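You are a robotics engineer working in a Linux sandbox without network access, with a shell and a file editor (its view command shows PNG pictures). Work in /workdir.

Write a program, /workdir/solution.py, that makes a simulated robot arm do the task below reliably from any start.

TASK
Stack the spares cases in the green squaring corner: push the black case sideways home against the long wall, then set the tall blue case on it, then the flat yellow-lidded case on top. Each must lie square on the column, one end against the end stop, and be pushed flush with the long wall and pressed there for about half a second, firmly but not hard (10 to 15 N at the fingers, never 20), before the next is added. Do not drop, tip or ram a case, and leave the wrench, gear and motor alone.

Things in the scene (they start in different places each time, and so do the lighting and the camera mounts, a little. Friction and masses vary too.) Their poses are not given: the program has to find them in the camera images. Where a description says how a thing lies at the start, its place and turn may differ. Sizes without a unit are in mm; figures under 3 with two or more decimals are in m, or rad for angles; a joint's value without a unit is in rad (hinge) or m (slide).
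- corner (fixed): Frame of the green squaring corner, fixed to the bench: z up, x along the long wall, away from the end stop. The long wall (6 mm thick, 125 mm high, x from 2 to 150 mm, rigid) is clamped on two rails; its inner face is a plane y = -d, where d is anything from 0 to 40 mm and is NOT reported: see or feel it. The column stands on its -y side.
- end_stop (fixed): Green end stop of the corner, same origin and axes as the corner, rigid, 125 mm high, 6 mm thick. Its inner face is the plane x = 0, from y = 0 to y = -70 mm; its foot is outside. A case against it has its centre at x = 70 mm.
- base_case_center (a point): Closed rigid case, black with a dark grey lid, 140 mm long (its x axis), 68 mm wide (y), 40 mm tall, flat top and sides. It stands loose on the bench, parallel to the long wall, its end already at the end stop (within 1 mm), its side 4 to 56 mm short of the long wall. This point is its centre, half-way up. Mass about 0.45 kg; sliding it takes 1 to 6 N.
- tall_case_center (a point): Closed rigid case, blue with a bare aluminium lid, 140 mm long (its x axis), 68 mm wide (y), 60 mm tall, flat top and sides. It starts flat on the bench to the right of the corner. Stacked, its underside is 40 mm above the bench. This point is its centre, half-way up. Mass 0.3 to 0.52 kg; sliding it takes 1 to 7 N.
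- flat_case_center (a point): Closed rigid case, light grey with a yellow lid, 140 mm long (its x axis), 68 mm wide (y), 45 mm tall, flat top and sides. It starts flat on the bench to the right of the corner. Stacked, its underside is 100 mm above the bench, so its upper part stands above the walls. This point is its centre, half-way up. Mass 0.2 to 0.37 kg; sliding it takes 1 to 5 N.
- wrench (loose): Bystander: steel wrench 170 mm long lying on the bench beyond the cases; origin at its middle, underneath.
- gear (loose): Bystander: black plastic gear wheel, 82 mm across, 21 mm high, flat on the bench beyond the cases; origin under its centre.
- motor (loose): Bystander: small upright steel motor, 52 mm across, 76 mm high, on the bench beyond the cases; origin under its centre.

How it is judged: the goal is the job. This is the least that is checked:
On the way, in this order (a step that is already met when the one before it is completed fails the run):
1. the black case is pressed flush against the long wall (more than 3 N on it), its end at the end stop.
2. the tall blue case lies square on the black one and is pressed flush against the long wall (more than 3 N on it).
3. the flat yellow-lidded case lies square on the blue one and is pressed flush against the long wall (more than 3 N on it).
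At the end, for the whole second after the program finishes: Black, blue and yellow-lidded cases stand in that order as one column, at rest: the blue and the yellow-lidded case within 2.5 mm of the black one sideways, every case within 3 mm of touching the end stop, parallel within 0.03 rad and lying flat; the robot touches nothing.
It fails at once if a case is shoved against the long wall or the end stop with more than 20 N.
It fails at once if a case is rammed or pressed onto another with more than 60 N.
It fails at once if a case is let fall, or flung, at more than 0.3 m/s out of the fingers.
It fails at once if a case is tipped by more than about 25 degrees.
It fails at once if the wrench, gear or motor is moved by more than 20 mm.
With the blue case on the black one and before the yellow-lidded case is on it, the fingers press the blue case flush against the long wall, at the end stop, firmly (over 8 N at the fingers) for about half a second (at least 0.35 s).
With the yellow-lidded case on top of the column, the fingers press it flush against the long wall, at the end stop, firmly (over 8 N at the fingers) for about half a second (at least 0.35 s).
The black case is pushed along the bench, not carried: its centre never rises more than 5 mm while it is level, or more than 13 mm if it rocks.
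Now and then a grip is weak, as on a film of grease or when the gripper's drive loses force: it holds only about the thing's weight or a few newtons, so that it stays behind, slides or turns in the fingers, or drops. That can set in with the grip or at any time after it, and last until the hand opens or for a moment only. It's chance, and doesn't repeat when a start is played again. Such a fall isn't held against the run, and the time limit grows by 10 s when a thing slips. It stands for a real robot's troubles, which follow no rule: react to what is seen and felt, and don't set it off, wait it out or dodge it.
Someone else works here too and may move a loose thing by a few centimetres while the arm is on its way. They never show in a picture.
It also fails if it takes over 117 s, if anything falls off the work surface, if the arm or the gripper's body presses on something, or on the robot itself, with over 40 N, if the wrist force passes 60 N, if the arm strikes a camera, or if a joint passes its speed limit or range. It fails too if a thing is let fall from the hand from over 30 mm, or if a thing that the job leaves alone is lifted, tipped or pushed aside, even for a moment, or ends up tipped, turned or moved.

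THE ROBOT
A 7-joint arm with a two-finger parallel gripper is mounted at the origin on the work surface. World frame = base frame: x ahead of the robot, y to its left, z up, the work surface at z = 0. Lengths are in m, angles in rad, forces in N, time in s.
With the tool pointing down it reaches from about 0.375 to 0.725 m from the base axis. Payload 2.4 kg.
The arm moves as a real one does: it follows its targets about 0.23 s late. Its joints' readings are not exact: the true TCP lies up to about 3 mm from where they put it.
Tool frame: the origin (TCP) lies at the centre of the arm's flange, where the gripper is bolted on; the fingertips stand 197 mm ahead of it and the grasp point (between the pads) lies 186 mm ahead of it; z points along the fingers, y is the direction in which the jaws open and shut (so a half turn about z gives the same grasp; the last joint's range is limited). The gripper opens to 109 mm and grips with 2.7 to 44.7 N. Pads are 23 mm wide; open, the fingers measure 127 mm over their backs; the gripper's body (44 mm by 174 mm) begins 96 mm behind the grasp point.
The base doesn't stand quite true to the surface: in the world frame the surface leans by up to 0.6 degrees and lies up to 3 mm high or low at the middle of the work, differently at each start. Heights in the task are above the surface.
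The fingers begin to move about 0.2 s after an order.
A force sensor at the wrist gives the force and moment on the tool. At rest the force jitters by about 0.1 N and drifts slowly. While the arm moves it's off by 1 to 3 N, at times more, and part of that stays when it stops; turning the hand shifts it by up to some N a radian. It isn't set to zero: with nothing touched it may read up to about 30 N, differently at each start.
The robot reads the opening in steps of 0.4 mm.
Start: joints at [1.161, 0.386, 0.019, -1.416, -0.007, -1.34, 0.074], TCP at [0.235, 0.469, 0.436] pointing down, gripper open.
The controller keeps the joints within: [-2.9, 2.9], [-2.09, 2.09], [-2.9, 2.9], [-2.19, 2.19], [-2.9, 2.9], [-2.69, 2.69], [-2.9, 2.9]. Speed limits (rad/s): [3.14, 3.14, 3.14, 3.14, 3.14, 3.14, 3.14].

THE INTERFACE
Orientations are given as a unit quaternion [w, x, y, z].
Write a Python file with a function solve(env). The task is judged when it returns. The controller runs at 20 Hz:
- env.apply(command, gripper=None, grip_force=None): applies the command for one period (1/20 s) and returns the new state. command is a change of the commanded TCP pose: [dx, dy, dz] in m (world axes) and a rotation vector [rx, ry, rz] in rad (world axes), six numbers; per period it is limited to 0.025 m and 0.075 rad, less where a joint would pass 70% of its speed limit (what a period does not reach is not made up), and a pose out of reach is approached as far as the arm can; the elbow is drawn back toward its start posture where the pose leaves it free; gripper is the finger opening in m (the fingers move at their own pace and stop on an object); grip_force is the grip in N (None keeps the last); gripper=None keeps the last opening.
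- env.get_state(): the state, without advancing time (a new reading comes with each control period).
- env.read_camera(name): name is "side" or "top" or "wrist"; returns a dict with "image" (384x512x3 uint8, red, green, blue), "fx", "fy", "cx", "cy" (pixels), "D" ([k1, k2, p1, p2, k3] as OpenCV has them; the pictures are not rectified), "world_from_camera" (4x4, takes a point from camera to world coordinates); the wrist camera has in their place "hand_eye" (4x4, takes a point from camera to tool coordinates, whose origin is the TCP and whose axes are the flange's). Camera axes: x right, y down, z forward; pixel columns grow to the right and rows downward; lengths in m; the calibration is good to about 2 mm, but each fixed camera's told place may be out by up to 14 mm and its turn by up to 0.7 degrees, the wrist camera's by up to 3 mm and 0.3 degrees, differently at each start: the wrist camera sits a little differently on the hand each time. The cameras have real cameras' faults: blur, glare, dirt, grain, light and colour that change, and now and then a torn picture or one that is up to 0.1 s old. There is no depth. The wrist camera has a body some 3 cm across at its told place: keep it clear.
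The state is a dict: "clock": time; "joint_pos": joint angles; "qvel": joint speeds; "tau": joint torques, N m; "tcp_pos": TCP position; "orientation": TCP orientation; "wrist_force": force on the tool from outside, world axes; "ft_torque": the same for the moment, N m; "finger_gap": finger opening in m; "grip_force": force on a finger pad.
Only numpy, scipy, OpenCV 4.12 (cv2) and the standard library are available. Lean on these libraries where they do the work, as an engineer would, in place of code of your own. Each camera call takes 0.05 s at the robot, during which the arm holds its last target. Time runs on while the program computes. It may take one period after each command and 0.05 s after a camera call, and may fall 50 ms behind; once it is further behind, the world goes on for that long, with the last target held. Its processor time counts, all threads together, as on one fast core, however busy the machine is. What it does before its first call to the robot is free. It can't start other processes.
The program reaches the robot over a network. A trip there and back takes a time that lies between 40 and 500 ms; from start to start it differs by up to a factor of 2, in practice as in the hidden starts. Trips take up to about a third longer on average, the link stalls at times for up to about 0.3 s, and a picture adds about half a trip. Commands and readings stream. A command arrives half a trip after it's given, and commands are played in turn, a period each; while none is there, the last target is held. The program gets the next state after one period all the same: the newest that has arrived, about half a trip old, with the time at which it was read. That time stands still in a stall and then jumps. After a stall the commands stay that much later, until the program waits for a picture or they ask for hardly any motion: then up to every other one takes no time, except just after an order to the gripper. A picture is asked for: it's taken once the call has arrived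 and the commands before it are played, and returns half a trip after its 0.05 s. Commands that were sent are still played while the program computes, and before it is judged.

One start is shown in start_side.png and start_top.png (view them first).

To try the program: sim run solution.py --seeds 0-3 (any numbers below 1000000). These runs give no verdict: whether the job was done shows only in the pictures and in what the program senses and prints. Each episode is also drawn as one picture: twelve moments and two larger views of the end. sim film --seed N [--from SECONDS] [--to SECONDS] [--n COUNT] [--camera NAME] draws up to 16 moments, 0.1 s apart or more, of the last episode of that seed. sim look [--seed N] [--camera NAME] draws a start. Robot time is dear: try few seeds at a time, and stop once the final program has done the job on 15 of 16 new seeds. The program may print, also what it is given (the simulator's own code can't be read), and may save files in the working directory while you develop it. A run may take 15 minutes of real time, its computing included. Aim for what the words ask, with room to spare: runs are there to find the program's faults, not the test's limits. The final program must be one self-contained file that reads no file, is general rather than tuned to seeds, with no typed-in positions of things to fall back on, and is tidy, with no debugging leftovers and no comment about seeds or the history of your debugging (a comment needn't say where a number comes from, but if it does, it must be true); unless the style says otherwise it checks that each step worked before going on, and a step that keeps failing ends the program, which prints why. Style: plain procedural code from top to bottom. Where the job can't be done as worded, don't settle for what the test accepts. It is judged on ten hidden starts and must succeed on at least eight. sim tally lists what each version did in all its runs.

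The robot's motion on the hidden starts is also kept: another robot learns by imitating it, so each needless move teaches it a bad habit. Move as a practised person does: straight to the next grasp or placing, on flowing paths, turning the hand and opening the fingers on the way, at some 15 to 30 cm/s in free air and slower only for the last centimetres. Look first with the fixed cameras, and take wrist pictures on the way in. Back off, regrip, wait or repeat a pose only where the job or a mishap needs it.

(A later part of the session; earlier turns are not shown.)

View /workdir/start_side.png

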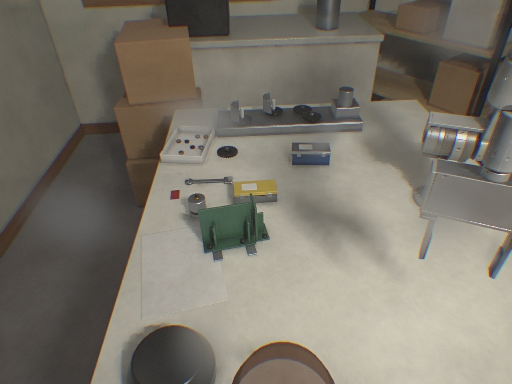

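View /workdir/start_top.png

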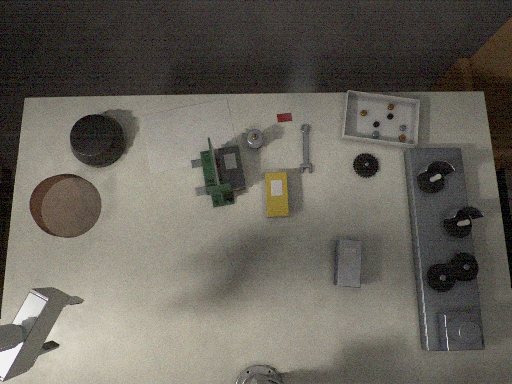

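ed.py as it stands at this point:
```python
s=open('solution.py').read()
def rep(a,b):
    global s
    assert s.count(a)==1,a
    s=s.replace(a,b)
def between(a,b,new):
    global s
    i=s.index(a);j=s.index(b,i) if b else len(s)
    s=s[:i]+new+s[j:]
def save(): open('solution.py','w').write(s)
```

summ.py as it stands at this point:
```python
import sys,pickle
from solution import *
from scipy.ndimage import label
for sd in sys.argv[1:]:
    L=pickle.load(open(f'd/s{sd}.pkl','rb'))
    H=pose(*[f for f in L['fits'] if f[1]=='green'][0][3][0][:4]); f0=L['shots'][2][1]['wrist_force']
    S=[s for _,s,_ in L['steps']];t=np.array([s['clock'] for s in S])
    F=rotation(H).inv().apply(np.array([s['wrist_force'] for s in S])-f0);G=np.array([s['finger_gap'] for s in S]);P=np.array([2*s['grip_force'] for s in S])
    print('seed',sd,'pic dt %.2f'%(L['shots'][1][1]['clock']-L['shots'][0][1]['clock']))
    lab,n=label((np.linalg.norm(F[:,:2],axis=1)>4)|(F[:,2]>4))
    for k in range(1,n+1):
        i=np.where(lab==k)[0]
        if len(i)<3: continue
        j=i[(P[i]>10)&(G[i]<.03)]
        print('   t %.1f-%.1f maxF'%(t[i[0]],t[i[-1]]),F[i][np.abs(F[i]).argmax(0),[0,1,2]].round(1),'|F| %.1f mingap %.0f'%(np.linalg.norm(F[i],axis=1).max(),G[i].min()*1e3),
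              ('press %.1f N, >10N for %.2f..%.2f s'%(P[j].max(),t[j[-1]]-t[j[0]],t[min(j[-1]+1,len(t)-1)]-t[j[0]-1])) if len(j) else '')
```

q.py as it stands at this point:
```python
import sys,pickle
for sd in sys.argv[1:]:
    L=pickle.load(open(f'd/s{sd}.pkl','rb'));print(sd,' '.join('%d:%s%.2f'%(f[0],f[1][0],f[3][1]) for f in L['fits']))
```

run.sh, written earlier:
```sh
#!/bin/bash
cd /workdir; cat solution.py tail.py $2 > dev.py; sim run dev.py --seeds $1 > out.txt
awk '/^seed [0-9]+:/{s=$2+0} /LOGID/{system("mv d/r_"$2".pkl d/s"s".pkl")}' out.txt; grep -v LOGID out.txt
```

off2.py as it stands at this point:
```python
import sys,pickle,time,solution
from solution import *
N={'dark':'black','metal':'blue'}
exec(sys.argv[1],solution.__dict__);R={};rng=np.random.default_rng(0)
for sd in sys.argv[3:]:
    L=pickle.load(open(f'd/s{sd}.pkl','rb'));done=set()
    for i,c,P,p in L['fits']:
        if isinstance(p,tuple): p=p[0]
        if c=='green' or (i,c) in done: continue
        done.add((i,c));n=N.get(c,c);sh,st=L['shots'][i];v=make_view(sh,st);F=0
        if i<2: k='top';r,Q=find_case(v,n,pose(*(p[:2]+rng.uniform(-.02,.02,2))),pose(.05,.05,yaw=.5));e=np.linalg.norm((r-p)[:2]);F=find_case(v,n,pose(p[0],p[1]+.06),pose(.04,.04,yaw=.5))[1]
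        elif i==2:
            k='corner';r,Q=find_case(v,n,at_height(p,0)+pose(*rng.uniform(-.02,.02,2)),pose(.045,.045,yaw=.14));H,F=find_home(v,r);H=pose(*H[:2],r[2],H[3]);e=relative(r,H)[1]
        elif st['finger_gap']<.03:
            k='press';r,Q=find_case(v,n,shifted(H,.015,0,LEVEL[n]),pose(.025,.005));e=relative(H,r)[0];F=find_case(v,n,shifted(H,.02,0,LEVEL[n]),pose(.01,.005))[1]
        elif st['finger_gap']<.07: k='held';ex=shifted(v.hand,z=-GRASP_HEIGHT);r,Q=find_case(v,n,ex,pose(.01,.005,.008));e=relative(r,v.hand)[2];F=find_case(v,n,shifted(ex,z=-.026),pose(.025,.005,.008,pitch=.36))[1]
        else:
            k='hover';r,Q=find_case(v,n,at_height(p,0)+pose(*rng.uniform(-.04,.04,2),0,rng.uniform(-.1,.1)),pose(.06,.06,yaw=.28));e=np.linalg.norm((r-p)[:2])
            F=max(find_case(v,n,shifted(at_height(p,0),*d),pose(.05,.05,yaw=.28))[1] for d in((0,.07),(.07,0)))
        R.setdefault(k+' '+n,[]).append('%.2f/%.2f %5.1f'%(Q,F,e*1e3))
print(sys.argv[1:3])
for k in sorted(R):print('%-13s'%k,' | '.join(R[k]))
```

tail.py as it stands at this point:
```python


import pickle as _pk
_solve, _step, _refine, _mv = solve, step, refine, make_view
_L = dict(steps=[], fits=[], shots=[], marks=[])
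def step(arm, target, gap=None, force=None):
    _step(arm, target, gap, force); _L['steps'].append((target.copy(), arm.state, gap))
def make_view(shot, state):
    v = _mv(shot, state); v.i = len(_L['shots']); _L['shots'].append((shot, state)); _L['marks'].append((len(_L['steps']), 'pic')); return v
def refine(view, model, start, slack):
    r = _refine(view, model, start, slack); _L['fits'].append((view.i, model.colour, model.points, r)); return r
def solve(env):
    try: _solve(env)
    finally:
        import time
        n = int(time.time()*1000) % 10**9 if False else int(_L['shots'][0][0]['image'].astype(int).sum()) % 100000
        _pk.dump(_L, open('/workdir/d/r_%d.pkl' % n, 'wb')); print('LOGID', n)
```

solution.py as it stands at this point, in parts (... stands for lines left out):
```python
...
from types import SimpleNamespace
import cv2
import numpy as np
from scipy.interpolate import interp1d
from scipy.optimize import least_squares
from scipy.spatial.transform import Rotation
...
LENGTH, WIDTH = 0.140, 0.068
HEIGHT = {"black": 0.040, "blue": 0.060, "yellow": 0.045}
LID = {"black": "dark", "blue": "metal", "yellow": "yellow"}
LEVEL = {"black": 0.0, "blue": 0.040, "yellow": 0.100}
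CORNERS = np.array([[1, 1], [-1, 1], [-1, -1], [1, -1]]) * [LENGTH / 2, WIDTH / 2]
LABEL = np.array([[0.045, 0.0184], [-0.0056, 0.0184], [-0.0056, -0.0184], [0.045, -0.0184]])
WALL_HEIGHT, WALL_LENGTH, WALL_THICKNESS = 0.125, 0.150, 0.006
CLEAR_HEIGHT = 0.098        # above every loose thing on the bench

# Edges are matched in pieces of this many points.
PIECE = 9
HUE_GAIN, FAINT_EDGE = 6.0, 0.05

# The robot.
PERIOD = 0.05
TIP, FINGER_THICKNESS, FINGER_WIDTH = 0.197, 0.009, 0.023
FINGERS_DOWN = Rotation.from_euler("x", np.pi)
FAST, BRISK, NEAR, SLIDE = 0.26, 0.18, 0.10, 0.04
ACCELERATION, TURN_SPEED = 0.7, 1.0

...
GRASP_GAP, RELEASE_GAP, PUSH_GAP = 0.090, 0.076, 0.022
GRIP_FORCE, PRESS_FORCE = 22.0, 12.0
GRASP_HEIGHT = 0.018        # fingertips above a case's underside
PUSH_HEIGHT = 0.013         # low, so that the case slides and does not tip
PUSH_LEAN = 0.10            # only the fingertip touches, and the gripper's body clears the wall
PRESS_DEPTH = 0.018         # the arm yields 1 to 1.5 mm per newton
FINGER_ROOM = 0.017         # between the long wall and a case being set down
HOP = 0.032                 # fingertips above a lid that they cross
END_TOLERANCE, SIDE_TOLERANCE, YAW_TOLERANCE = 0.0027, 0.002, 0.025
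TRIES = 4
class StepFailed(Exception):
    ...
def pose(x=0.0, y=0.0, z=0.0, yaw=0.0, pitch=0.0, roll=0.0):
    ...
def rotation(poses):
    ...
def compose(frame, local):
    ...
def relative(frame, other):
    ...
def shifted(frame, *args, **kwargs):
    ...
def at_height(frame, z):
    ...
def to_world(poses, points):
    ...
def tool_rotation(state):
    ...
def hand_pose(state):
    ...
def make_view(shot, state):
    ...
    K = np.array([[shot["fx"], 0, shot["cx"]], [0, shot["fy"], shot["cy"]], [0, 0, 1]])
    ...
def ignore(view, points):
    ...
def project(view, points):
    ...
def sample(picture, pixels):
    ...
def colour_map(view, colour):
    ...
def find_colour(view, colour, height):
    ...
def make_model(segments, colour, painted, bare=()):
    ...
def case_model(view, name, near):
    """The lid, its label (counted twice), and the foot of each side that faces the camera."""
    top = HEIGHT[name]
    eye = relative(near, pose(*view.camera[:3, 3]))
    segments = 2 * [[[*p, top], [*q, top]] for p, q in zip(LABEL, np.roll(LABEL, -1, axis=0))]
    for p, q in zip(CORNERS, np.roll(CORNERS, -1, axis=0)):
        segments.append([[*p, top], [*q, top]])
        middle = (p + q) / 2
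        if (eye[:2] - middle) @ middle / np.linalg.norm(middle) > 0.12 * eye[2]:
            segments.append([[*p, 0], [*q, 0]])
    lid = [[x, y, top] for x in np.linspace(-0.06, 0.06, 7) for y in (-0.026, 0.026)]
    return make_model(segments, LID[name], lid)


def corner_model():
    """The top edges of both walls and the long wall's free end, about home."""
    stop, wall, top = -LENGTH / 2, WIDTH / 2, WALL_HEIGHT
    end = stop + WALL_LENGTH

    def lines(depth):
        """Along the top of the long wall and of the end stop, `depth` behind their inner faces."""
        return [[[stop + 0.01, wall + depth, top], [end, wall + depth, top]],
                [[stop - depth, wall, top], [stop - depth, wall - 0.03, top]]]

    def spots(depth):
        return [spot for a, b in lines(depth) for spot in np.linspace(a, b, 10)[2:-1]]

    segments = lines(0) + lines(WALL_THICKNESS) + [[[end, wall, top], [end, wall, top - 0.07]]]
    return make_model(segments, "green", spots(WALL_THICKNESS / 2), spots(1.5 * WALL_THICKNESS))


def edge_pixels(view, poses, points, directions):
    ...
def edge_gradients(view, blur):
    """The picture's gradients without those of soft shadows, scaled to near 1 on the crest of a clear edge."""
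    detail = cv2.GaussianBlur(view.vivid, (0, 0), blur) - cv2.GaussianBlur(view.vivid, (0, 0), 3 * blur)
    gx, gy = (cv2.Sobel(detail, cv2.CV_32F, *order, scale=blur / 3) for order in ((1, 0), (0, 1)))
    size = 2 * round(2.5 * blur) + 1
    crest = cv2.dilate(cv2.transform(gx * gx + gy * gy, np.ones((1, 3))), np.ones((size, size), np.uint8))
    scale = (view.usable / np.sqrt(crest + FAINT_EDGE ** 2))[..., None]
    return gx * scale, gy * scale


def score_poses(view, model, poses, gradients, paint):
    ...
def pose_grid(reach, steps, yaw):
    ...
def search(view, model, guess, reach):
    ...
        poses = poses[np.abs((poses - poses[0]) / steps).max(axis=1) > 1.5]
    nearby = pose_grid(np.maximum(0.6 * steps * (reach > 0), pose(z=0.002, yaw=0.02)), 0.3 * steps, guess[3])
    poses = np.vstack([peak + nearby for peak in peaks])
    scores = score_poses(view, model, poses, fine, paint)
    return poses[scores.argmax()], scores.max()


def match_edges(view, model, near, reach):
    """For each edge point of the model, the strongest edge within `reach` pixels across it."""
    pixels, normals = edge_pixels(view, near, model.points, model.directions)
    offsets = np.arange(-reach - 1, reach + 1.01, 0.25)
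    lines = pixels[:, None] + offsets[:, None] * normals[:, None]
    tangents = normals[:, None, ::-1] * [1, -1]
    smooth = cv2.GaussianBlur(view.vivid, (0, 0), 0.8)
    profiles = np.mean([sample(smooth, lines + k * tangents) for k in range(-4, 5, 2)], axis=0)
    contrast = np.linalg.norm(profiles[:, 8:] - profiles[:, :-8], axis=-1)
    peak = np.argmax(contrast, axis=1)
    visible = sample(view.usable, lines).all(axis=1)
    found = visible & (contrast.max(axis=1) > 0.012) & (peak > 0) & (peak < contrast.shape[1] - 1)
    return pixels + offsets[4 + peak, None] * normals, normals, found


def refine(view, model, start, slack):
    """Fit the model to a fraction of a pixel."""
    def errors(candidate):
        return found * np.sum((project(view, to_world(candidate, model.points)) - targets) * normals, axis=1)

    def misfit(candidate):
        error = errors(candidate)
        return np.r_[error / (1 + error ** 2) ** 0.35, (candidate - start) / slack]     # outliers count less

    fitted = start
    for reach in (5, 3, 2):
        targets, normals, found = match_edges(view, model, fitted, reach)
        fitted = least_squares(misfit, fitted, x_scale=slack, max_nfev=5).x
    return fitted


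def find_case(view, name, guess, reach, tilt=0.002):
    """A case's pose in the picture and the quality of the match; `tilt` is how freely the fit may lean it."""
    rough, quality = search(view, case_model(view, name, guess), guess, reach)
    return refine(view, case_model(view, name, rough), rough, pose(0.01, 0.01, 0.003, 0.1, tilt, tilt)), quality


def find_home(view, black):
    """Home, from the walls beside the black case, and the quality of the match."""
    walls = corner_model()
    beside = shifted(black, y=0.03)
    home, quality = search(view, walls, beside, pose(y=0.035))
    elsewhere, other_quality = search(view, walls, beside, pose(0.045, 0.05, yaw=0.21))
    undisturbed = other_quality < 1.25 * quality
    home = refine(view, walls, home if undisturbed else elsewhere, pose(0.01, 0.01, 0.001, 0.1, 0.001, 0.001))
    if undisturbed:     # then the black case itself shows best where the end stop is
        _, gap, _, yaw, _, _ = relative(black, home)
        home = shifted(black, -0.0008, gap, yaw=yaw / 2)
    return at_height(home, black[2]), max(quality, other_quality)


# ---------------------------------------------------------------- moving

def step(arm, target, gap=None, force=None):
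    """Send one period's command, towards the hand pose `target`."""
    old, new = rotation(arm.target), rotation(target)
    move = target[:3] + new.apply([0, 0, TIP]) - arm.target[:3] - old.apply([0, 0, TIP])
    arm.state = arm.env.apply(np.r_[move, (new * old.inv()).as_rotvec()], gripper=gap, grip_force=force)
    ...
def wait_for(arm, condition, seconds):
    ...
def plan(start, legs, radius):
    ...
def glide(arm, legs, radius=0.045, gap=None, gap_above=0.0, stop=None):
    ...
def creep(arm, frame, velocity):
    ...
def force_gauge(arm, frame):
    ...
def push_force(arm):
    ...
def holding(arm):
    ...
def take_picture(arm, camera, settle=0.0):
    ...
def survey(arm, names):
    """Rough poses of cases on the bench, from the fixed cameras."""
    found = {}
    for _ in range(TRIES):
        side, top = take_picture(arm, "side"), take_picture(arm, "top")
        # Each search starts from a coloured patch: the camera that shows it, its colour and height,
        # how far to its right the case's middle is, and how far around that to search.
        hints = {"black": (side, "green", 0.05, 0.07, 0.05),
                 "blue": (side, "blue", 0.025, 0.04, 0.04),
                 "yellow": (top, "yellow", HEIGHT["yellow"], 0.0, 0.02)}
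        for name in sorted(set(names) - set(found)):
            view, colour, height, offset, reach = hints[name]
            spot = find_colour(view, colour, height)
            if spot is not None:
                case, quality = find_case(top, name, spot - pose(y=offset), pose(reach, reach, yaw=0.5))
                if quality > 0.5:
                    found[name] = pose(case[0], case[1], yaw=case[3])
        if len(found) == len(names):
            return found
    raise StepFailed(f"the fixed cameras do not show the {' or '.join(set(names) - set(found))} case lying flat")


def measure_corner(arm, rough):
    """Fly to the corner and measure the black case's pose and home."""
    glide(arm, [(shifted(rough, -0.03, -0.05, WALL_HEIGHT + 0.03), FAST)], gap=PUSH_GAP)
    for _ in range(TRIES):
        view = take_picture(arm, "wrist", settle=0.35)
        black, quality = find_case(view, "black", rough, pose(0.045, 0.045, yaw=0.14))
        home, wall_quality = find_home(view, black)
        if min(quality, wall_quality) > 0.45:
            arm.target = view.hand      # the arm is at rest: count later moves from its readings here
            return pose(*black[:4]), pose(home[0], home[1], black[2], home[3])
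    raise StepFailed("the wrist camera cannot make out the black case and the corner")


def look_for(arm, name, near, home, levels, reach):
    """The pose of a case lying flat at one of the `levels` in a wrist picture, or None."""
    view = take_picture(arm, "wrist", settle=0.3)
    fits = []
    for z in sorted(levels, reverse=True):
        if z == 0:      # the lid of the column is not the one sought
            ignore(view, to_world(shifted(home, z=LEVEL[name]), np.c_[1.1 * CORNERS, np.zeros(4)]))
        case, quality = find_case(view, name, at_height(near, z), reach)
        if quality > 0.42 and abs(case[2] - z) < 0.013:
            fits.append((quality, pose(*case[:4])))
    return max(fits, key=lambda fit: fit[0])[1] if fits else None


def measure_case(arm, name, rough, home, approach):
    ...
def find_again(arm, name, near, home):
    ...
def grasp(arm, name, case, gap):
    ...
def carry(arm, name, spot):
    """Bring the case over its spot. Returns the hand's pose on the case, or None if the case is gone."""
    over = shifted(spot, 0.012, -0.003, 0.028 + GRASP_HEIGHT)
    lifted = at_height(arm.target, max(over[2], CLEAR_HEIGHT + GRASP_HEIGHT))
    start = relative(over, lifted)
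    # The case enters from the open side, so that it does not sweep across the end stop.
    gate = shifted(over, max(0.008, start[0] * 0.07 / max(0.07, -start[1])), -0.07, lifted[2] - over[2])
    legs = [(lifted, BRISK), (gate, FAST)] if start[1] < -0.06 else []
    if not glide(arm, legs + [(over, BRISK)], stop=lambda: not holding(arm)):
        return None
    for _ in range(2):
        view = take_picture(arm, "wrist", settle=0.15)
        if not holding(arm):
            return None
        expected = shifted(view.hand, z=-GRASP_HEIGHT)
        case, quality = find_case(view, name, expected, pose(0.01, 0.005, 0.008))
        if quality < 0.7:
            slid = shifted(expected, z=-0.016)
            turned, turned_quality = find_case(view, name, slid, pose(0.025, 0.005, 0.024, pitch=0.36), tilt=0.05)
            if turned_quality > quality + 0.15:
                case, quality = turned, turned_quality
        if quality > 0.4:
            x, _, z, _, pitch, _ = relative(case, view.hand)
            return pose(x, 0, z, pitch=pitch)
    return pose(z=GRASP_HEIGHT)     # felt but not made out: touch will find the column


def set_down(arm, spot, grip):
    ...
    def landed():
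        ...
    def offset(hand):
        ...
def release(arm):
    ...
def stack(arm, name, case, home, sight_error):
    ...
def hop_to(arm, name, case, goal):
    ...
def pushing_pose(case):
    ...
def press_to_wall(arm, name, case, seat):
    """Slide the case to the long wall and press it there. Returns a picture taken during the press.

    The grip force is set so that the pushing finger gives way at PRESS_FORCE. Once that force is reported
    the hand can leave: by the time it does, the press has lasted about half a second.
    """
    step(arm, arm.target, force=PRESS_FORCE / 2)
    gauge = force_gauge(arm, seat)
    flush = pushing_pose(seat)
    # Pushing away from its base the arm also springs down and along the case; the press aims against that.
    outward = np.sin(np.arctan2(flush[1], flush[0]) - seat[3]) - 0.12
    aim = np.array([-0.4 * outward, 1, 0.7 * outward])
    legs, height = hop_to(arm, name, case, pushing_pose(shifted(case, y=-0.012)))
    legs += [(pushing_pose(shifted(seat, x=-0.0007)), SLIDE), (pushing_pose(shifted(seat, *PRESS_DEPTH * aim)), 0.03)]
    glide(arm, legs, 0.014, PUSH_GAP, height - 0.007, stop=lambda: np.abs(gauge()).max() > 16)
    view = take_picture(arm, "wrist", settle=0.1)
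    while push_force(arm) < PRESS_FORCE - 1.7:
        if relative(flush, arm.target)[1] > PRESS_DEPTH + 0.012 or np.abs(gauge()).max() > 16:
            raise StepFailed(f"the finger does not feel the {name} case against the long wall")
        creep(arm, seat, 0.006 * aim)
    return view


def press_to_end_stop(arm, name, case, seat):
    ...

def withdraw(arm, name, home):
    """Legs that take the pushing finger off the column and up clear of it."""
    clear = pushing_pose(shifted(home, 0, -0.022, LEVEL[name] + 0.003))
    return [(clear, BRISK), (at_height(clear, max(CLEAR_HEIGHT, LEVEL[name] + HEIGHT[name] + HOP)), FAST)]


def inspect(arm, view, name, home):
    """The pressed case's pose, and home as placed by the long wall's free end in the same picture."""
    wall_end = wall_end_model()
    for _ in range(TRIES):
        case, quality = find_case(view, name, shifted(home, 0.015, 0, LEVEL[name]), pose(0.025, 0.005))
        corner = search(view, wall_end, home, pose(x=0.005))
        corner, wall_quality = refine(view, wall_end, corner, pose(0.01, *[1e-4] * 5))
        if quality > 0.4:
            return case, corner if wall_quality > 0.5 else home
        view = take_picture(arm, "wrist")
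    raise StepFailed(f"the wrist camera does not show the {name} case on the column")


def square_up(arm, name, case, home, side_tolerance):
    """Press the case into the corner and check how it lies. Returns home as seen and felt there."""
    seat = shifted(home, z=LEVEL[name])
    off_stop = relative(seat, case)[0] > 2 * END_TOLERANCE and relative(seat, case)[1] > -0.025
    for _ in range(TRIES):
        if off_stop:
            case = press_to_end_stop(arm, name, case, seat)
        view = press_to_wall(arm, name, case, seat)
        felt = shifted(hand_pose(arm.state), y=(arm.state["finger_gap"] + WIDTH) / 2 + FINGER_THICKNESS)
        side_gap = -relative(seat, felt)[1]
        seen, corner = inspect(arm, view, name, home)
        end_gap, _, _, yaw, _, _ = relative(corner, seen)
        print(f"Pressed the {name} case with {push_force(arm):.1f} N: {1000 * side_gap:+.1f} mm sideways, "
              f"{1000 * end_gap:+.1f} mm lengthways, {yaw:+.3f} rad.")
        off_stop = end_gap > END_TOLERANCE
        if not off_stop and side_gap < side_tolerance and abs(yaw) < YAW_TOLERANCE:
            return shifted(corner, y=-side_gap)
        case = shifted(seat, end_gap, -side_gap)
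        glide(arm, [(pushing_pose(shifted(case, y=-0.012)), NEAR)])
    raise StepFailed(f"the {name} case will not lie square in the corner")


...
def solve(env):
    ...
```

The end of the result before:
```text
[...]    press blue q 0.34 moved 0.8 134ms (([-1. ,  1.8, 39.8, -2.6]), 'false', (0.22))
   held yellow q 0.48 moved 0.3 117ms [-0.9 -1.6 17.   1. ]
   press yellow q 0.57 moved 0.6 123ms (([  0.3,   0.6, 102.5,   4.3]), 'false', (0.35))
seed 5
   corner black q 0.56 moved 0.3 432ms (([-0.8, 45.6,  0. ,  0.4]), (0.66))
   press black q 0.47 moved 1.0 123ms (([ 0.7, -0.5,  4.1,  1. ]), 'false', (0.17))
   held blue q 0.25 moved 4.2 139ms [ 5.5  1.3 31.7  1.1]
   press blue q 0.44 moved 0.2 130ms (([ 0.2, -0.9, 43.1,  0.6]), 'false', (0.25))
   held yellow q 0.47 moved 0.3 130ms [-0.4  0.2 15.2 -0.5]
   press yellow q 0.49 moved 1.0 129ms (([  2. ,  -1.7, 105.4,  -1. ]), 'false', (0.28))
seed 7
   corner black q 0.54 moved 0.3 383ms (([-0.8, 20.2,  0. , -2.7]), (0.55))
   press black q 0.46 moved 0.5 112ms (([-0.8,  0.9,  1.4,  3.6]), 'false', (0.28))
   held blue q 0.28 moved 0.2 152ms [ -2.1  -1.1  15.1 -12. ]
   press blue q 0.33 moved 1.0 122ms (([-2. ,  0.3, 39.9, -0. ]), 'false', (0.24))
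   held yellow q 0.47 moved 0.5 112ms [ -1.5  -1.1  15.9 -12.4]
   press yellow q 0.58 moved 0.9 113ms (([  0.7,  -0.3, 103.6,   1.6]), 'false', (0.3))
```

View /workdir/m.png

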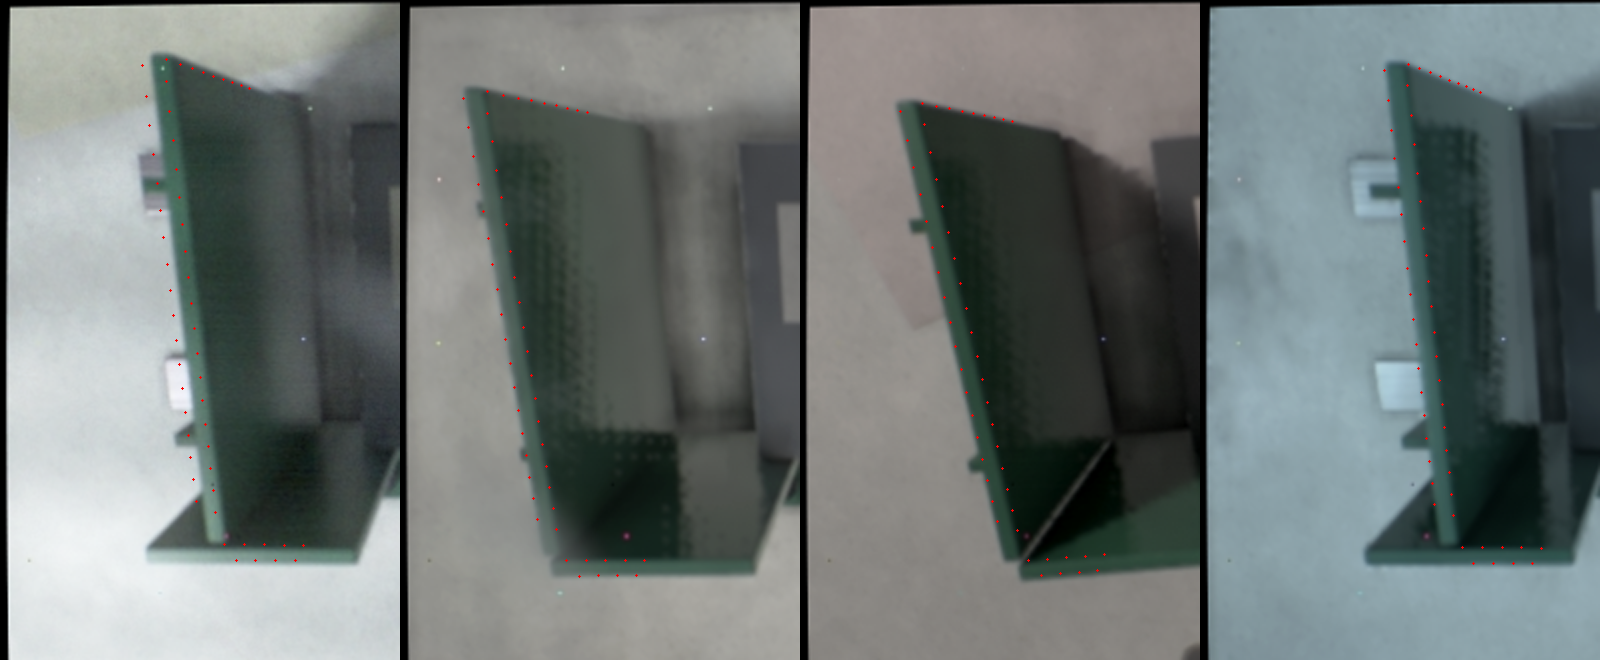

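```bash
cd /workdir; python3 - <<'E'
from ed import *
between("    detail = cv2.Gauss","    size = 2",'''    sharp, soft = (cv2.GaussianBlur(view.vivid, (0, 0), sigma) for sigma in (blur, 3 * blur))

    def gradient(*order):
        whole, slow = (cv2.Sobel(image, cv2.CV_32F, *order, scale=blur / 3) for image in (sharp, soft))
        return (whole - slow) * ((whole - slow) * whole > 0)

    gx, gy = gradient(1, 0), gradient(0, 1)
''')
rep("return (whole - slow) * ((whole - slow) * whole > 0)","return np.clip(whole - slow, np.minimum(whole, 0), np.maximum(whole, 0))")
rep("for reach in (5, 3, 2)","for reach in (4, 3, 2)")
rep('''def find_home(''','''def find_held_case(view, name):
    """The hand's pose on the case that it holds, and the quality of the match."""
    as_grasped = shifted(view.hand, z=-GRASP_HEIGHT)
    case, quality = find_case(view, name, as_grasped, pose(0.005, 0.002))
    slipped, slipped_quality = find_case(view, name, shifted(as_grasped, z=-0.016),
                                         pose(0.025, 0.002, 0.016, pitch=0.36), tilt=0.05)
    if slipped_quality > SURPRISE * quality:
        case, quality = slipped, slipped_quality
    x, _, z, _, pitch, _ = relative(case, view.hand)
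    return pose(x, 0, z, pitch=pitch), quality


def find_home(''')
rep("other_quality < 1.25 * quality","other_quality < SURPRISE * quality")
between("# Edges are matched in","# The robot.",'''# The pictures.
PIECE = 9                   # model points on each piece of edge
HUE_GAIN, FAINT_EDGE = 6.0, 0.05
GOOD_MATCH = 0.33
GOOD_CLOSE_MATCH = 0.18     # from close up, part of a case is hidden
SURPRISE = 1.25             # how much better an unexpected pose must match to be believed

''')
rep("if quality > 0.5:\n                    found","if quality > GOOD_MATCH:\n                    found")
rep("if min(quality, wall_quality) > 0.45:","if quality > GOOD_MATCH and wall_quality > GOOD_CLOSE_MATCH:")
rep("return pose(*black[:4]), pose(home[0], home[1], black[2], home[3])","return pose(*black[:4]), home")
rep("quality > 0.42 and","quality > GOOD_MATCH and")
between("        expected = shifted(view.hand","    return pose(z=GRASP_HEIGHT)",'''        grip, quality = find_held_case(view, name)
        if quality > GOOD_CLOSE_MATCH:
            return grip
''')
between("def inspect","def square_up",'''def inspect(arm, view, name, seat):
    """The pressed case's distance from the end stop and its turn from the long wall."""
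    for _ in range(TRIES):
        case, quality = find_case(view, name, seat, pose(0.005, 0.005))
        short, short_quality = find_case(view, name, shifted(seat, x=0.025), pose(0.015, 0.005))
        if short_quality > SURPRISE * quality:
            case, quality = short, short_quality
        if quality > GOOD_CLOSE_MATCH:
            return relative(seat, case)[[0, 3]]
        view = take_picture(arm, "wrist")
    raise StepFailed(f"the wrist camera does not show the {name} case on the column")


''')
rep('''        seen, corner = inspect(arm, view, name, home)
        end_gap, _, _, yaw, _, _ = relative(corner, seen)
''','''        end_gap, yaw = inspect(arm, view, name, seat)
''')
rep("return shifted(corner, y=-side_gap)","return shifted(home, np.clip(end_gap, -0.0015, 0.0015), -side_gap)")
rep('''stop=lambda: np.abs(gauge()).max() > 16)
    view = take_picture(arm, "wrist", settle=0.1)
    while push_force(arm) < PRESS_FORCE - 1.7:
        if relative(flush, arm.target)[1] > PRESS_DEPTH + 0.012 or np.abs(gauge()).max() > 16:''','''stop=lambda: firm() or too_hard())
    view = take_picture(arm, "wrist")
    while not firm():
        if too_hard() or relative(flush, arm.target)[1] > PRESS_DEPTH + 0.012:''')
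rep('''    flush = pushing_pose(seat)
''','''
    def firm():
        return push_force(arm) > PRESS_FORCE - 1.7 and gauge()[1] < -PRESS_FORCE / 2

    def too_hard():
        return np.abs(gauge()).max() > 17

    flush = pushing_pose(seat)
''')
save()
E
python3 - <<'E'
s=open('/workdir/off2.py').read()
s=s.replace("r,Q=find_case(v,n,ex,pose(.01,.005,.008));e=relative(r,v.hand)[2];F=find_case(v,n,shifted(ex,z=-.026),pose(.025,.005,.008,pitch=.36))[1]","g,Q=find_held_case(v,n);e=g[2];F=find_case(v,n,shifted(ex,z=-.016),pose(.025,.002,.016,pitch=.36))[1];h=v.hand;v.hand=shifted(h,.006,0,.012,pitch=.15);g2,Q2=find_held_case(v,n);tr=compose(g,pose(.006,0,.012,pitch=.15));R.setdefault('slipx '+n,[]).append('%4.0f %4.0f %5.0f'%tuple((g2-tr)[[0,2,4]]*1e3))")
open('/workdir/off2.py','w').write(s)
s=open('/workdir/tail.py').read()
s=s.replace("model.points, r)); return r","model.points, (r, _L['q']))); return r\n_search = search\ndef search(*a):\n    r = _search(*a); _L['q'] = r[1]; return r")
open('/workdir/tail.py','w').write(s)
E
sed -i "s/\[-1\]\[3\]/[0][3]/" tr.py; OMP_NUM_THREADS=1 python3 off2.py 1 - 1 2 3 5 6 7 8
```

```text
['1', '-']
corner black  0.55/0.63  24.9 | 0.46/0.57  38.0 | 0.60/0.66  21.5 | 0.55/0.68  45.7 | 0.42/0.44  31.1 | 0.55/0.56  20.1 | 0.56/0.42  49.3
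held blue     0.27/0.32  13.5 | 0.22/0.27  17.2 | 0.27/0.28  13.6 | 0.26/0.26  15.2 | 0.25/0.29  19.6 | 0.24/0.28  15.1 | 0.27/0.25  18.5
held yellow   0.44/0.36  14.2 | 0.50/0.49  14.5 | 0.45/0.49  13.3 | 0.47/0.47  15.1 | 0.41/0.40  15.3 | 0.47/0.40  15.8 | 0.48/0.49  17.0
hover blue    0.69/0.31   0.3 | 0.45/0.21   1.8 | 0.50/0.30   0.1 | 0.54/0.26   1.0 | 0.53/0.25   1.2 | 0.58/0.30   0.2 | 0.54/0.29   1.0
hover yellow  0.76/0.38   0.1 | 0.74/0.39   0.1 | 0.79/0.38   0.4 | 0.69/0.38   0.3 | 0.77/0.37   0.4 | 0.76/0.40   0.2 | 0.88/0.39   0.1
press black   0.42/0.27  -0.0 | 0.52/0.25   1.5 | 0.50/0.27  -0.1 | 0.47/0.19   0.7 | 0.41/0.24   0.1 | 0.46/0.29  -0.7 | 0.50/0.25  -0.1
press blue    0.48/0.29  -0.1 | 0.37/0.23  -0.0 | 0.33/0.18  -1.5 | 0.43/0.26   0.3 | 0.42/0.28  -0.9 | 0.43/0.27  -0.6 | 0.31/0.24  -2.0 | 0.35/0.18  -1.1
press yellow  0.54/0.33   1.1 | 0.54/0.30   2.1 | 0.57/0.31  -0.9 | 0.51/0.29   2.1 | 0.53/0.27   0.6 | 0.57/0.31   0.7 | 0.58/0.35   0.3
slipx blue       8    7  -181 |    7    7  -175 |   -2   -1    29 |   -0    0     2 |    0    0    -2 |   -1   -0    18 |    0   -1   -17
slipx yellow     1    1   -44 |    0    0   -11 |    0    0    -9 |    1    1   -29 |    1    0   -29 |    0    0   -12 |    1    1   -19
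top black     0.49/0.22   1.2 | 0.44/0.22   0.3 | 0.49/0.27   1.6 | 0.49/0.25   0.9 | 0.56/0.29   0.3 | 0.58/0.27   0.3 | 0.54/0.32   1.2
top blue      0.57/0.28   0.4 | 0.56/0.23   1.6 | 0.66/0.33   0.5 | 0.64/0.31   0.4 | 0.56/0.29   1.5 | 0.64/0.30   0.2 | 0.64/0.33   0.1
top yellow    0.72/0.24   0.4 | 0.78/0.27   0.2 | 0.73/0.26   0.7 | 0.79/0.26   0.5 | 0.80/0.27   0.5 | 0.67/0.26   1.0 | 0.79/0.27   0.4
```

```bash
cd /workdir; python3 - <<'E'
from ed import *
rep('''    """The lid, its label (counted twice), and the foot of each side that faces the camera."""''','''    """The lid, its label (counted twice), and the foot of each side that faces the camera.

    From close up the gripper hides the near end, and the label is the surest thing to go by.
    """''')
between("    segments = 2 * [[[*p, top]","def corner_model",'''    label = [[[*p, top], [*q, top]] for p, q in zip(LABEL, np.roll(LABEL, -1, axis=0))]
    lid = [[x, y, top] for x in np.linspace(-0.06, 0.06, 7) for y in (-0.026, 0.026)]
    if eye[2] - top < 0.18:
        outline = np.c_[np.maximum(CORNERS, [0, -WIDTH]), np.full(4, top)]
        return make_model(3 * label + [outline[:2], outline[2:], outline[::3]], LID[name], lid[6:])
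    segments = 2 * label
    for p, q in zip(CORNERS, np.roll(CORNERS, -1, axis=0)):
        segments.append([[*p, top], [*q, top]])
        middle = (p + q) / 2
        if (eye[:2] - middle) @ middle / np.linalg.norm(middle) > 0.12 * eye[2]:
            segments.append([[*p, 0], [*q, 0]])
    return make_model(segments, LID[name], lid)


''')
save()
E
export OMP_NUM_THREADS=1; python3 off2.py 1 - 1 2 3 5 6 7 8 | grep -v "top\|hover" & python3 - <<'E'
import pickle,solution
from solution import *
L=pickle.load(open('d/s6.pkl','rb'));v=make_view(*L['shots'][2]);p=[f for f in L['fits'] if f[0]==2][0][3][0]
b,_=find_case(v,'black',at_height(p,0),pose(.02,.02,yaw=.14));w=corner_model();print(b)
h,q=search(v,w,shifted(b,y=.03),pose(y=.035));print(relative(b,h)*1e3,q)
print(relative(b,refine(v,w,h,pose(0.01, 0.01, 0.001, 0.1, 0.001, 0.001)))*1e3)
ys=np.arange(20,36);P=np.array([shifted(b,-.001,y/1e3) for y in ys]);pa=colour_map(v,'green')
print(np.c_[ys,score_poses(v,w,P,edge_gradients(v,1.2),pa),sample(pa,project(v,to_world(P,w.spots)))@w.spot_weights].round(2))
print(L['shots'][2][0]['image'][120,78:104])
E
wait
```

```text
[ 5.95168907e-01  1.58206525e-01  2.23315378e-03 -6.47313670e-02
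  7.96290913e-04 -2.59729877e-04]
[ 1.91109799e-03  3.00006234e+01 -2.39999916e+00 -1.38697807e-14
  0.00000000e+00 -8.90062221e-15] 0.4481174163003942
[ 3.34366056e-01  3.10791216e+01 -4.73604247e+00 -1.65515041e+00
  1.62327498e-01 -1.78399704e-02]
[[2.0e+01 6.0e-02 3.3e-01]
 [2.1e+01 5.0e-02 2.9e-01]
 [2.2e+01 1.0e-01 2.7e-01]
 [2.3e+01 1.6e-01 2.5e-01]
 [2.4e+01 1.6e-01 3.1e-01]
 [2.5e+01 8.0e-02 4.2e-01]
 [2.6e+01 7.0e-02 4.6e-01]
 [2.7e+01 1.9e-01 5.1e-01]
 [2.8e+01 3.6e-01 5.3e-01]
 [2.9e+01 4.0e-01 4.9e-01]
 [3.0e+01 2.0e-01 3.4e-01]
 [3.1e+01 4.0e-02 1.5e-01]
 [3.2e+01 3.0e-02 8.0e-02]
 [3.3e+01 5.0e-02 5.0e-02]
 [3.4e+01 8.0e-02 4.0e-02]
 [3.5e+01 7.0e-02 4.0e-02]]
[[189 197 196]
 [190 198 198]
 [188 196 197]
 [185 193 195]
 [183 192 195]
 [172 186 189]
 [151 168 170]
 [118 140 140]
 [ 92 118 114]
 [ 81 112 102]
 [ 76 107  94]
 [ 72 105  92]
 [ 70 103  90]
 [ 68 101  89]
 [ 68 101  89]
 [ 63  94  84]
 [ 57  85  77]
 [ 49  73  66]
 [ 43  63  58]
 [ 42  60  54]
 [ 44  61  54]
 [ 43  60  52]
 [ 42  59  52]
 [ 42  58  53]
 [ 44  60  54]
 [ 46  64  56]]
['1', '-']
corner black  0.55/0.63  24.9 | 0.46/0.57  38.0 | 0.60/0.66  21.5 | 0.55/0.68  45.7 | 0.42/0.44  31.1 | 0.55/0.56  20.1 | 0.56/0.42  49.3
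held blue     0.44/0.52  13.4 | 0.33/0.37  17.2 | 0.40/0.44  13.6 | 0.39/0.42  15.2 | 0.36/0.42  19.6 | 0.35/0.36  15.2 | 0.38/0.36  18.1
held yellow   0.64/0.49  14.0 | 0.73/0.72  14.3 | 0.65/0.72  13.1 | 0.66/0.66  15.1 | 0.57/0.58  15.0 | 0.67/0.60  15.6 | 0.70/0.72  16.8
press black   0.62/0.29   0.2 | 0.75/0.34   1.7 | 0.77/0.30   0.1 | 0.71/0.21   0.8 | 0.63/0.29   0.3 | 0.66/0.32  -0.0 | 0.74/0.29   0.1
press blue    0.71/0.37  -0.2 | 0.57/0.33   0.4 | 0.54/0.27  -1.7 | 0.72/0.36   0.3 | 0.65/0.35  -0.8 | 0.69/0.34  -0.6 | 0.46/0.32  -2.0 | 0.54/0.27  -1.1
press yellow  0.76/0.35   1.1 | 0.77/0.35   2.2 | 0.81/0.37  -0.8 | 0.71/0.34   2.1 | 0.78/0.33   0.7 | 0.82/0.33   0.8 | 0.84/0.37   0.3
slipx blue       8    7  -180 |    7    7  -177 |    0    0    -3 |    0    0    -1 |    1    0   -17 |   13   10  -399 |    0   -1   -14
slipx yellow     1    1   -40 |    0    0   -10 |    0    0    -7 |    1    1   -18 |    1    1   -29 |    0    0    -4 |    0    0   -13
```

```bash
cd /workdir; python3 - <<'E'
from ed import *
i=s.index("def search");j=s.index("def match_edges");between("def search","def match_edges","")
between("def find_case","def find_held_case",'''def locate(view, model, guess, reach, slack):
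    """The best pose within `reach` of the guess, and its score.

    The peaks of a coarse grid are sharpened on fine grids, and the best of them are refined and compared.
    """
    steps = pose(0.005, 0.005, 0.006, 0.07, 0.09, 0.09)
    pixel_size = np.linalg.norm(to_world(guess, model.points).mean(axis=0) - view.camera[:3, 3]) / view.K[0, 0]
    coarse, fine = (edge_gradients(view, max(0.9, blur / pixel_size)) for blur in (0.0022, 0.0008))
    paint = colour_map(view, model.colour)
    poses = guess + pose_grid(reach, steps, guess[3])
    poses = poses[np.argsort(-score_poses(view, model, poses, coarse, paint))]
    nearby = pose_grid(np.maximum(0.6 * steps * (reach > 0), pose(yaw=0.02)), 0.3 * steps, guess[3])
    peaks = []
    while len(poses) and len(peaks) < 6:
        scores = score_poses(view, model, poses[0] + nearby, fine, paint)
        peaks.append((poses[0] + nearby[scores.argmax()], scores.max()))
        poses = poses[np.abs((poses - poses[0]) / steps).max(axis=1) > 1.5]
    peaks.sort(key=lambda peak: -peak[1])
    fits = np.array([refine(view, model, peak, slack) for peak, score in peaks[:3] if score >= 0.8 * peaks[0][1]])
    scores = score_poses(view, model, fits, fine, paint)
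    return fits[scores.argmax()], scores.max()


def find_case(view, name, guess, reach, pitch_slack=0.002):
    """A case's pose in the picture and the quality of the match."""
    return locate(view, case_model(view, name, guess), guess, reach, pose(0.01, 0.01, 0.003, 0.1, pitch_slack, 0.002))


''')
rep("tilt=0.05","pitch_slack=0.05")
between("    walls = corner_model()\n    beside","    if undisturbed:",'''    walls, beside = corner_model(), shifted(black, y=0.03)
    slack = pose(0.01, 0.01, 0.0002, 0.1, 0.001, 0.001)
    home, quality = locate(view, walls, beside, pose(0.002, 0.035), slack)
    elsewhere, other_quality = locate(view, walls, beside, pose(0.045, 0.05, yaw=0.21), slack)
    if other_quality > SURPRISE * quality and abs(relative(black, elsewhere)[0]) > 0.006:
        return at_height(elsewhere, black[2]), other_quality
''')
between("    if undisturbed:","# ---------------------------------------------------------------- moving",'''    # The black case has not been disturbed, so it shows best where the end stop is.
    _, gap, _, yaw, _, _ = relative(black, home)
    return at_height(shifted(black, -0.0008, gap, yaw=yaw), black[2]), quality


''')
rep("GOOD_CLOSE_MATCH = 0.18     # from close up, part of a case is hidden","FAIR_MATCH = 0.25           # enough where the pose is nearly known beforehand")
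import ed; ed.s=ed.s.replace("GOOD_CLOSE_MATCH","FAIR_MATCH")
save()
t=open('tail.py').read()
t=t.replace("_solve, _step, _refine, _mv = solve, step, refine, make_view","_solve, _step, _locate, _mv = solve, step, locate, make_view")
t=t[:t.index("def refine")]+'''def locate(view, model, *a):
    r = _locate(view, model, *a); _L['fits'].append((view.i, model.colour, model.points, r)); return r
'''+t[t.index("def solve"):]
open('tail.py','w').write(t)
E
export OMP_NUM_THREADS=1; python3 off2.py 1 - 1 2 3 5 6 7 8
```

```text
['1', '-']
corner black  0.65/0.70  24.8 | 0.56/0.66  37.9 | 0.70/0.70  21.8 | 0.59/0.75  46.3 | 0.47/0.45  28.7 | 0.64/0.64  20.1 | 0.62/0.54  49.3
held blue     0.44/0.54  16.1 | 0.38/0.38  17.2 | 0.46/0.45  13.6 | 0.44/0.44  15.2 | 0.42/0.42  19.6 | 0.41/0.35  15.3 | 0.40/0.36  18.2
held yellow   0.72/0.77  14.0 | 0.76/0.76  14.4 | 0.77/0.75  13.1 | 0.70/0.70  15.2 | 0.62/0.62  15.1 | 0.72/0.62  15.6 | 0.75/0.76  16.8
hover blue    0.72/0.31   0.3 | 0.48/0.21   1.6 | 0.64/0.32   0.2 | 0.61/0.29   0.1 | 0.55/0.25   1.1 | 0.60/0.31   0.2 | 0.55/0.27   1.1
hover yellow  0.82/0.38   0.2 | 0.81/0.40   0.1 | 0.87/0.40   0.3 | 0.84/0.40   0.2 | 0.85/0.39   0.4 | 0.89/0.42   0.2 | 0.88/0.40   0.1
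press black   0.69/0.29   0.1 | 0.79/0.34   1.7 | 0.80/0.33   0.2 | 0.72/0.21   0.8 | 0.66/0.28   0.3 | 0.71/0.32  -0.0 | 0.78/0.34   0.1
press blue    0.77/0.38  -0.2 | 0.60/0.35   0.4 | 0.63/0.25  -1.6 | 0.79/0.39   0.3 | 0.77/0.35  -0.8 | 0.78/0.37  -0.6 | 0.49/0.36  -2.0 | 0.58/0.28  -1.1
press yellow  0.89/0.38   1.1 | 0.88/0.37   2.2 | 0.88/0.39  -0.8 | 0.87/0.35   2.0 | 0.82/0.37   0.7 | 0.85/0.37   0.8 | 0.87/0.37   0.3
slipx blue      -1   -2   -29 |    7    7  -156 |   -2   -1    32 |   -0   -0     2 |    2    2   -65 |   10   18  -298 |    1    0   -20
slipx yellow     1    1   -40 |    0    0   -10 |    0    0    -6 |    1    1   -28 |    1    1   -33 |    0    0    -2 |    1    0   -19
top black     0.49/0.22   0.5 | 0.43/0.21   0.4 | 0.49/0.28   0.8 | 0.49/0.25   1.8 | 0.56/0.29   0.7 | 0.57/0.33   0.4 | 0.55/0.34   1.1
top blue      0.59/0.30   0.5 | 0.57/0.22   2.0 | 0.65/0.33   0.6 | 0.66/0.21   0.4 | 0.57/0.33   1.0 | 0.65/0.32   0.3 | 0.65/0.36   0.1
top yellow    0.72/0.24   0.5 | 0.79/0.28   0.2 | 0.73/0.27   0.7 | 0.81/0.29   0.5 | 0.80/0.30   0.5 | 0.68/0.28   0.3 | 0.80/0.29   0.3
```

```bash
cd /workdir; python3 - <<'E'
from ed import *
rep("GOOD_MATCH = 0.33\n",'GOOD_MATCH = {"black": 0.30, "blue": 0.36, "yellow": 0.50}\n')
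import ed; ed.s=ed.s.replace("> GOOD_MATCH and wall",'> GOOD_MATCH["black"] and wall').replace("> GOOD_MATCH:","> GOOD_MATCH[name]:").replace("> GOOD_MATCH and","> GOOD_MATCH[name] and")
save()
E
./run.sh 9-12; python3 summ.py 9 10 11 12; python3 q.py 9 10 11 12
```

```text
seed 9: ran (42.18 s, 1.97 s of it while the program computed)
  peaks (forces smoothed over 0.04 s; joint_speed as a share of its limit): {'wrist_N': 16.28, 'joint_speed': 0.19}; upsets: ['tall_case was moved 22 mm at 10.4 s']
  printed:
    Pressed the black case with 11.9 N: -0.3 mm sideways, -0.3 mm lengthways, -0.004 rad.
    Pressed the blue case with 12.0 N: -0.1 mm sideways, -0.5 mm lengthways, -0.005 rad.
    Pressed the yellow case with 12.0 N: -0.3 mm sideways, +1.7 mm lengthways, +0.001 rad.
    The three cases are stacked in the corner.
seed 10: ran (45.9 s, 2.62 s of it while the program computed)
  peaks (forces smoothed over 0.04 s; joint_speed as a share of its limit): {'wrist_N': 16.99, 'joint_speed': 0.18}
  printed:
    Pressed the black case with 11.5 N: +3.1 mm sideways, +0.1 mm lengthways, +0.001 rad.
    The fingers have no hold on the blue case; looking for it again.
    Pressed the blue case with 11.6 N: +0.1 mm sideways, -1.1 mm lengthways, -0.001 rad.
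    Pressed the yellow case with 11.8 N: +0.4 mm sideways, +1.2 mm lengthways, +0.004 rad.
    The three cases are stacked in the corner.
seed 11: ran (42.09 s, 1.93 s of it while the program computed)
  peaks (forces smoothed over 0.04 s; joint_speed as a share of its limit): {'wrist_N': 28.43, 'joint_speed': 0.29}
  printed:
    Pressed the black case with 11.4 N: -0.2 mm sideways, +0.8 mm lengthways, +0.004 rad.
    Pressed the blue case with 11.5 N: -0.4 mm sideways, -1.7 mm lengthways, +0.001 rad.
    Pressed the yellow case with 11.8 N: -0.4 mm sideways, -0.8 mm lengthways, -0.000 rad.
    The three cases are stacked in the corner.
seed 12: ran (40.56 s, 1.87 s of it while the program computed)
  peaks (forces smoothed over 0.04 s; joint_speed as a share of its limit): {'wrist_N': 15.11, 'joint_speed': 0.26}
  printed:
    Pressed the black case with 11.5 N: +1.8 mm sideways, +0.3 mm lengthways, +0.004 rad.
    Pressed the blue case with 11.6 N: -0.1 mm sideways, -0.7 mm lengthways, -0.003 rad.
    Pressed the yellow case with 11.8 N: -0.3 mm sideways, -0.2 mm lengthways, -0.000 rad.
    The three cases are stacked in the corner.
seed 9 drawn, picture: /workdir/pics/film_21_9.png
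seed 10 drawn, picture: /workdir/pics/film_21_10.png
seed 11 drawn, picture: /workdir/pics/film_21_11.png
seed 12 drawn, picture: /workdir/pics/film_21_12.png
4 run
seed 9 pic dt 0.34
   t 7.8-8.9 maxF [ -2.2 -12.5  -2.2] |F| 12.7 mingap 19 press 12.1 N, >10N for 0.45..1.07 s
   t 13.8-14.2 maxF [-0.9  0.3  6.2] |F| 6.2 mingap 68 
   t 19.7-20.7 maxF [ 5.  -1.  -2.8] |F| 5.7 mingap 68 
   t 20.8-21.3 maxF [ 3.1 -1.6 16.6] |F| 16.6 mingap 68 
   t 24.6-25.8 maxF [ -2.1 -12.8  -2.9] |F| 12.8 mingap 18 press 12.0 N, >10N for 0.47..1.14 s
   t 30.0-30.4 maxF [-2.2  0.4 10. ] |F| 10.2 mingap 68 
   t 34.5-36.0 maxF [ 5.4 -1.3 15.8] |F| 15.9 mingap 68 
   t 39.7-40.3 maxF [ -3.  -12.9  -1.9] |F| 13.2 mingap 19 press 12.0 N, >10N for 0.44..1.16 s
seed 10 pic dt 0.31
   t 7.2-8.5 maxF [  2.8 -11.7  -7.1] |F| 13.9 mingap 6 press 11.7 N, >10N for 0.54..1.28 s
   t 24.6-25.8 maxF [ 6.3 -1.5 16.8] |F| 16.9 mingap 68 
   t 29.7-30.3 maxF [  1.3 -11.8  -6.1] |F| 13.2 mingap 12 press 11.6 N, >10N for 0.52..1.18 s
   t 34.1-34.3 maxF [-0.7 -0.4  6. ] |F| 6.1 mingap 68 
   t 38.6-39.9 maxF [ 6.  -1.2 17. ] |F| 17.1 mingap 68 
   t 42.9-44.0 maxF [ -1.2 -12.1  -3.3] |F| 12.5 mingap 13 press 11.8 N, >10N for 0.47..1.02 s
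seed 11 pic dt 0.36
   t 7.2-8.6 maxF [  2.1 -12.4  -6.9] |F| 14.1 mingap 6 press 11.5 N, >10N for 0.60..1.33 s
   t 12.9-13.4 maxF [-2.2  0.7 13. ] |F| 13.2 mingap 68 
   t 18.3-19.7 maxF [ 5.5 -1.  30.7] |F| 30.8 mingap 68 
   t 23.7-24.4 maxF [  3.  -11.9  -7.6] |F| 14.0 mingap 5 press 11.5 N, >10N for 0.67..1.53 s
   t 29.1-29.4 maxF [-2.3  0.7  9.9] |F| 10.1 mingap 68 
   t 34.7-35.8 maxF [ 5.  -1.1 21.5] |F| 21.5 mingap 68 
   t 39.6-40.3 maxF [ -1.1 -12.4  -2.9] |F| 12.7 mingap 9 press 11.8 N, >10N for 0.61..1.48 s
seed 12 pic dt 0.48
   t 7.3-8.6 maxF [  1.2 -12.4  -6. ] |F| 13.7 mingap 12 press 11.7 N, >10N for 0.55..1.32 s
   t 13.4-13.7 maxF [-1.4 -0.5  6.6] |F| 6.6 mingap 68 
   t 19.3-19.5 maxF [ 0.8 -1.   4.4] |F| 4.5 mingap 68 
   t 23.1-24.3 maxF [  1.1 -12.1  -5. ] |F| 13.0 mingap 14 press 11.6 N, >10N for 0.52..1.21 s
   t 28.3-28.5 maxF [ 0.3 -0.5  5.8] |F| 5.8 mingap 68 
   t 33.5-34.3 maxF [ 5.  -1.8 15.7] |F| 15.8 mingap 68 
   t 38.0-38.7 maxF [ -1.5 -12.4  -2.8] |F| 12.7 mingap 15 press 11.8 N, >10N for 0.52..1.36 s
9 1:d0.42 1:m0.58 1:y0.73 2:d0.62 2:g0.78 2:g0.78 3:d0.69 3:d0.21 4:m0.38 5:m0.35 5:m0.42 6:m0.71 6:m0.32 7:y0.88 8:y0.71 8:y0.71 9:y0.86 9:y0.37
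10 1:d0.64 1:m0.65 1:y0.79 2:d0.68 2:g0.71 2:g0.71 3:d0.81 3:d0.35 4:m0.70 5:m0.27 5:m0.74 6:m0.43 6:m0.47 7:m0.72 7:m0.37 8:y0.90 9:y0.76 9:y0.77 10:y0.89 10:y0.36
11 1:d0.62 1:m0.62 1:y0.76 2:d0.72 2:g0.76 2:g0.76 3:d0.78 3:d0.31 4:m0.58 5:m0.47 5:m0.47 6:m0.70 6:m0.27 7:y0.89 8:y0.77 8:y0.77 9:y0.89 9:y0.38
12 1:d0.51 1:m0.63 1:y0.81 2:d0.60 2:g0.72 2:g0.72 3:d0.69 3:d0.28 4:m0.58 5:m0.35 5:m0.37 6:m0.66 6:m0.34 7:y0.89 8:y0.77 8:y0.77 9:y0.86 9:y0.35
```

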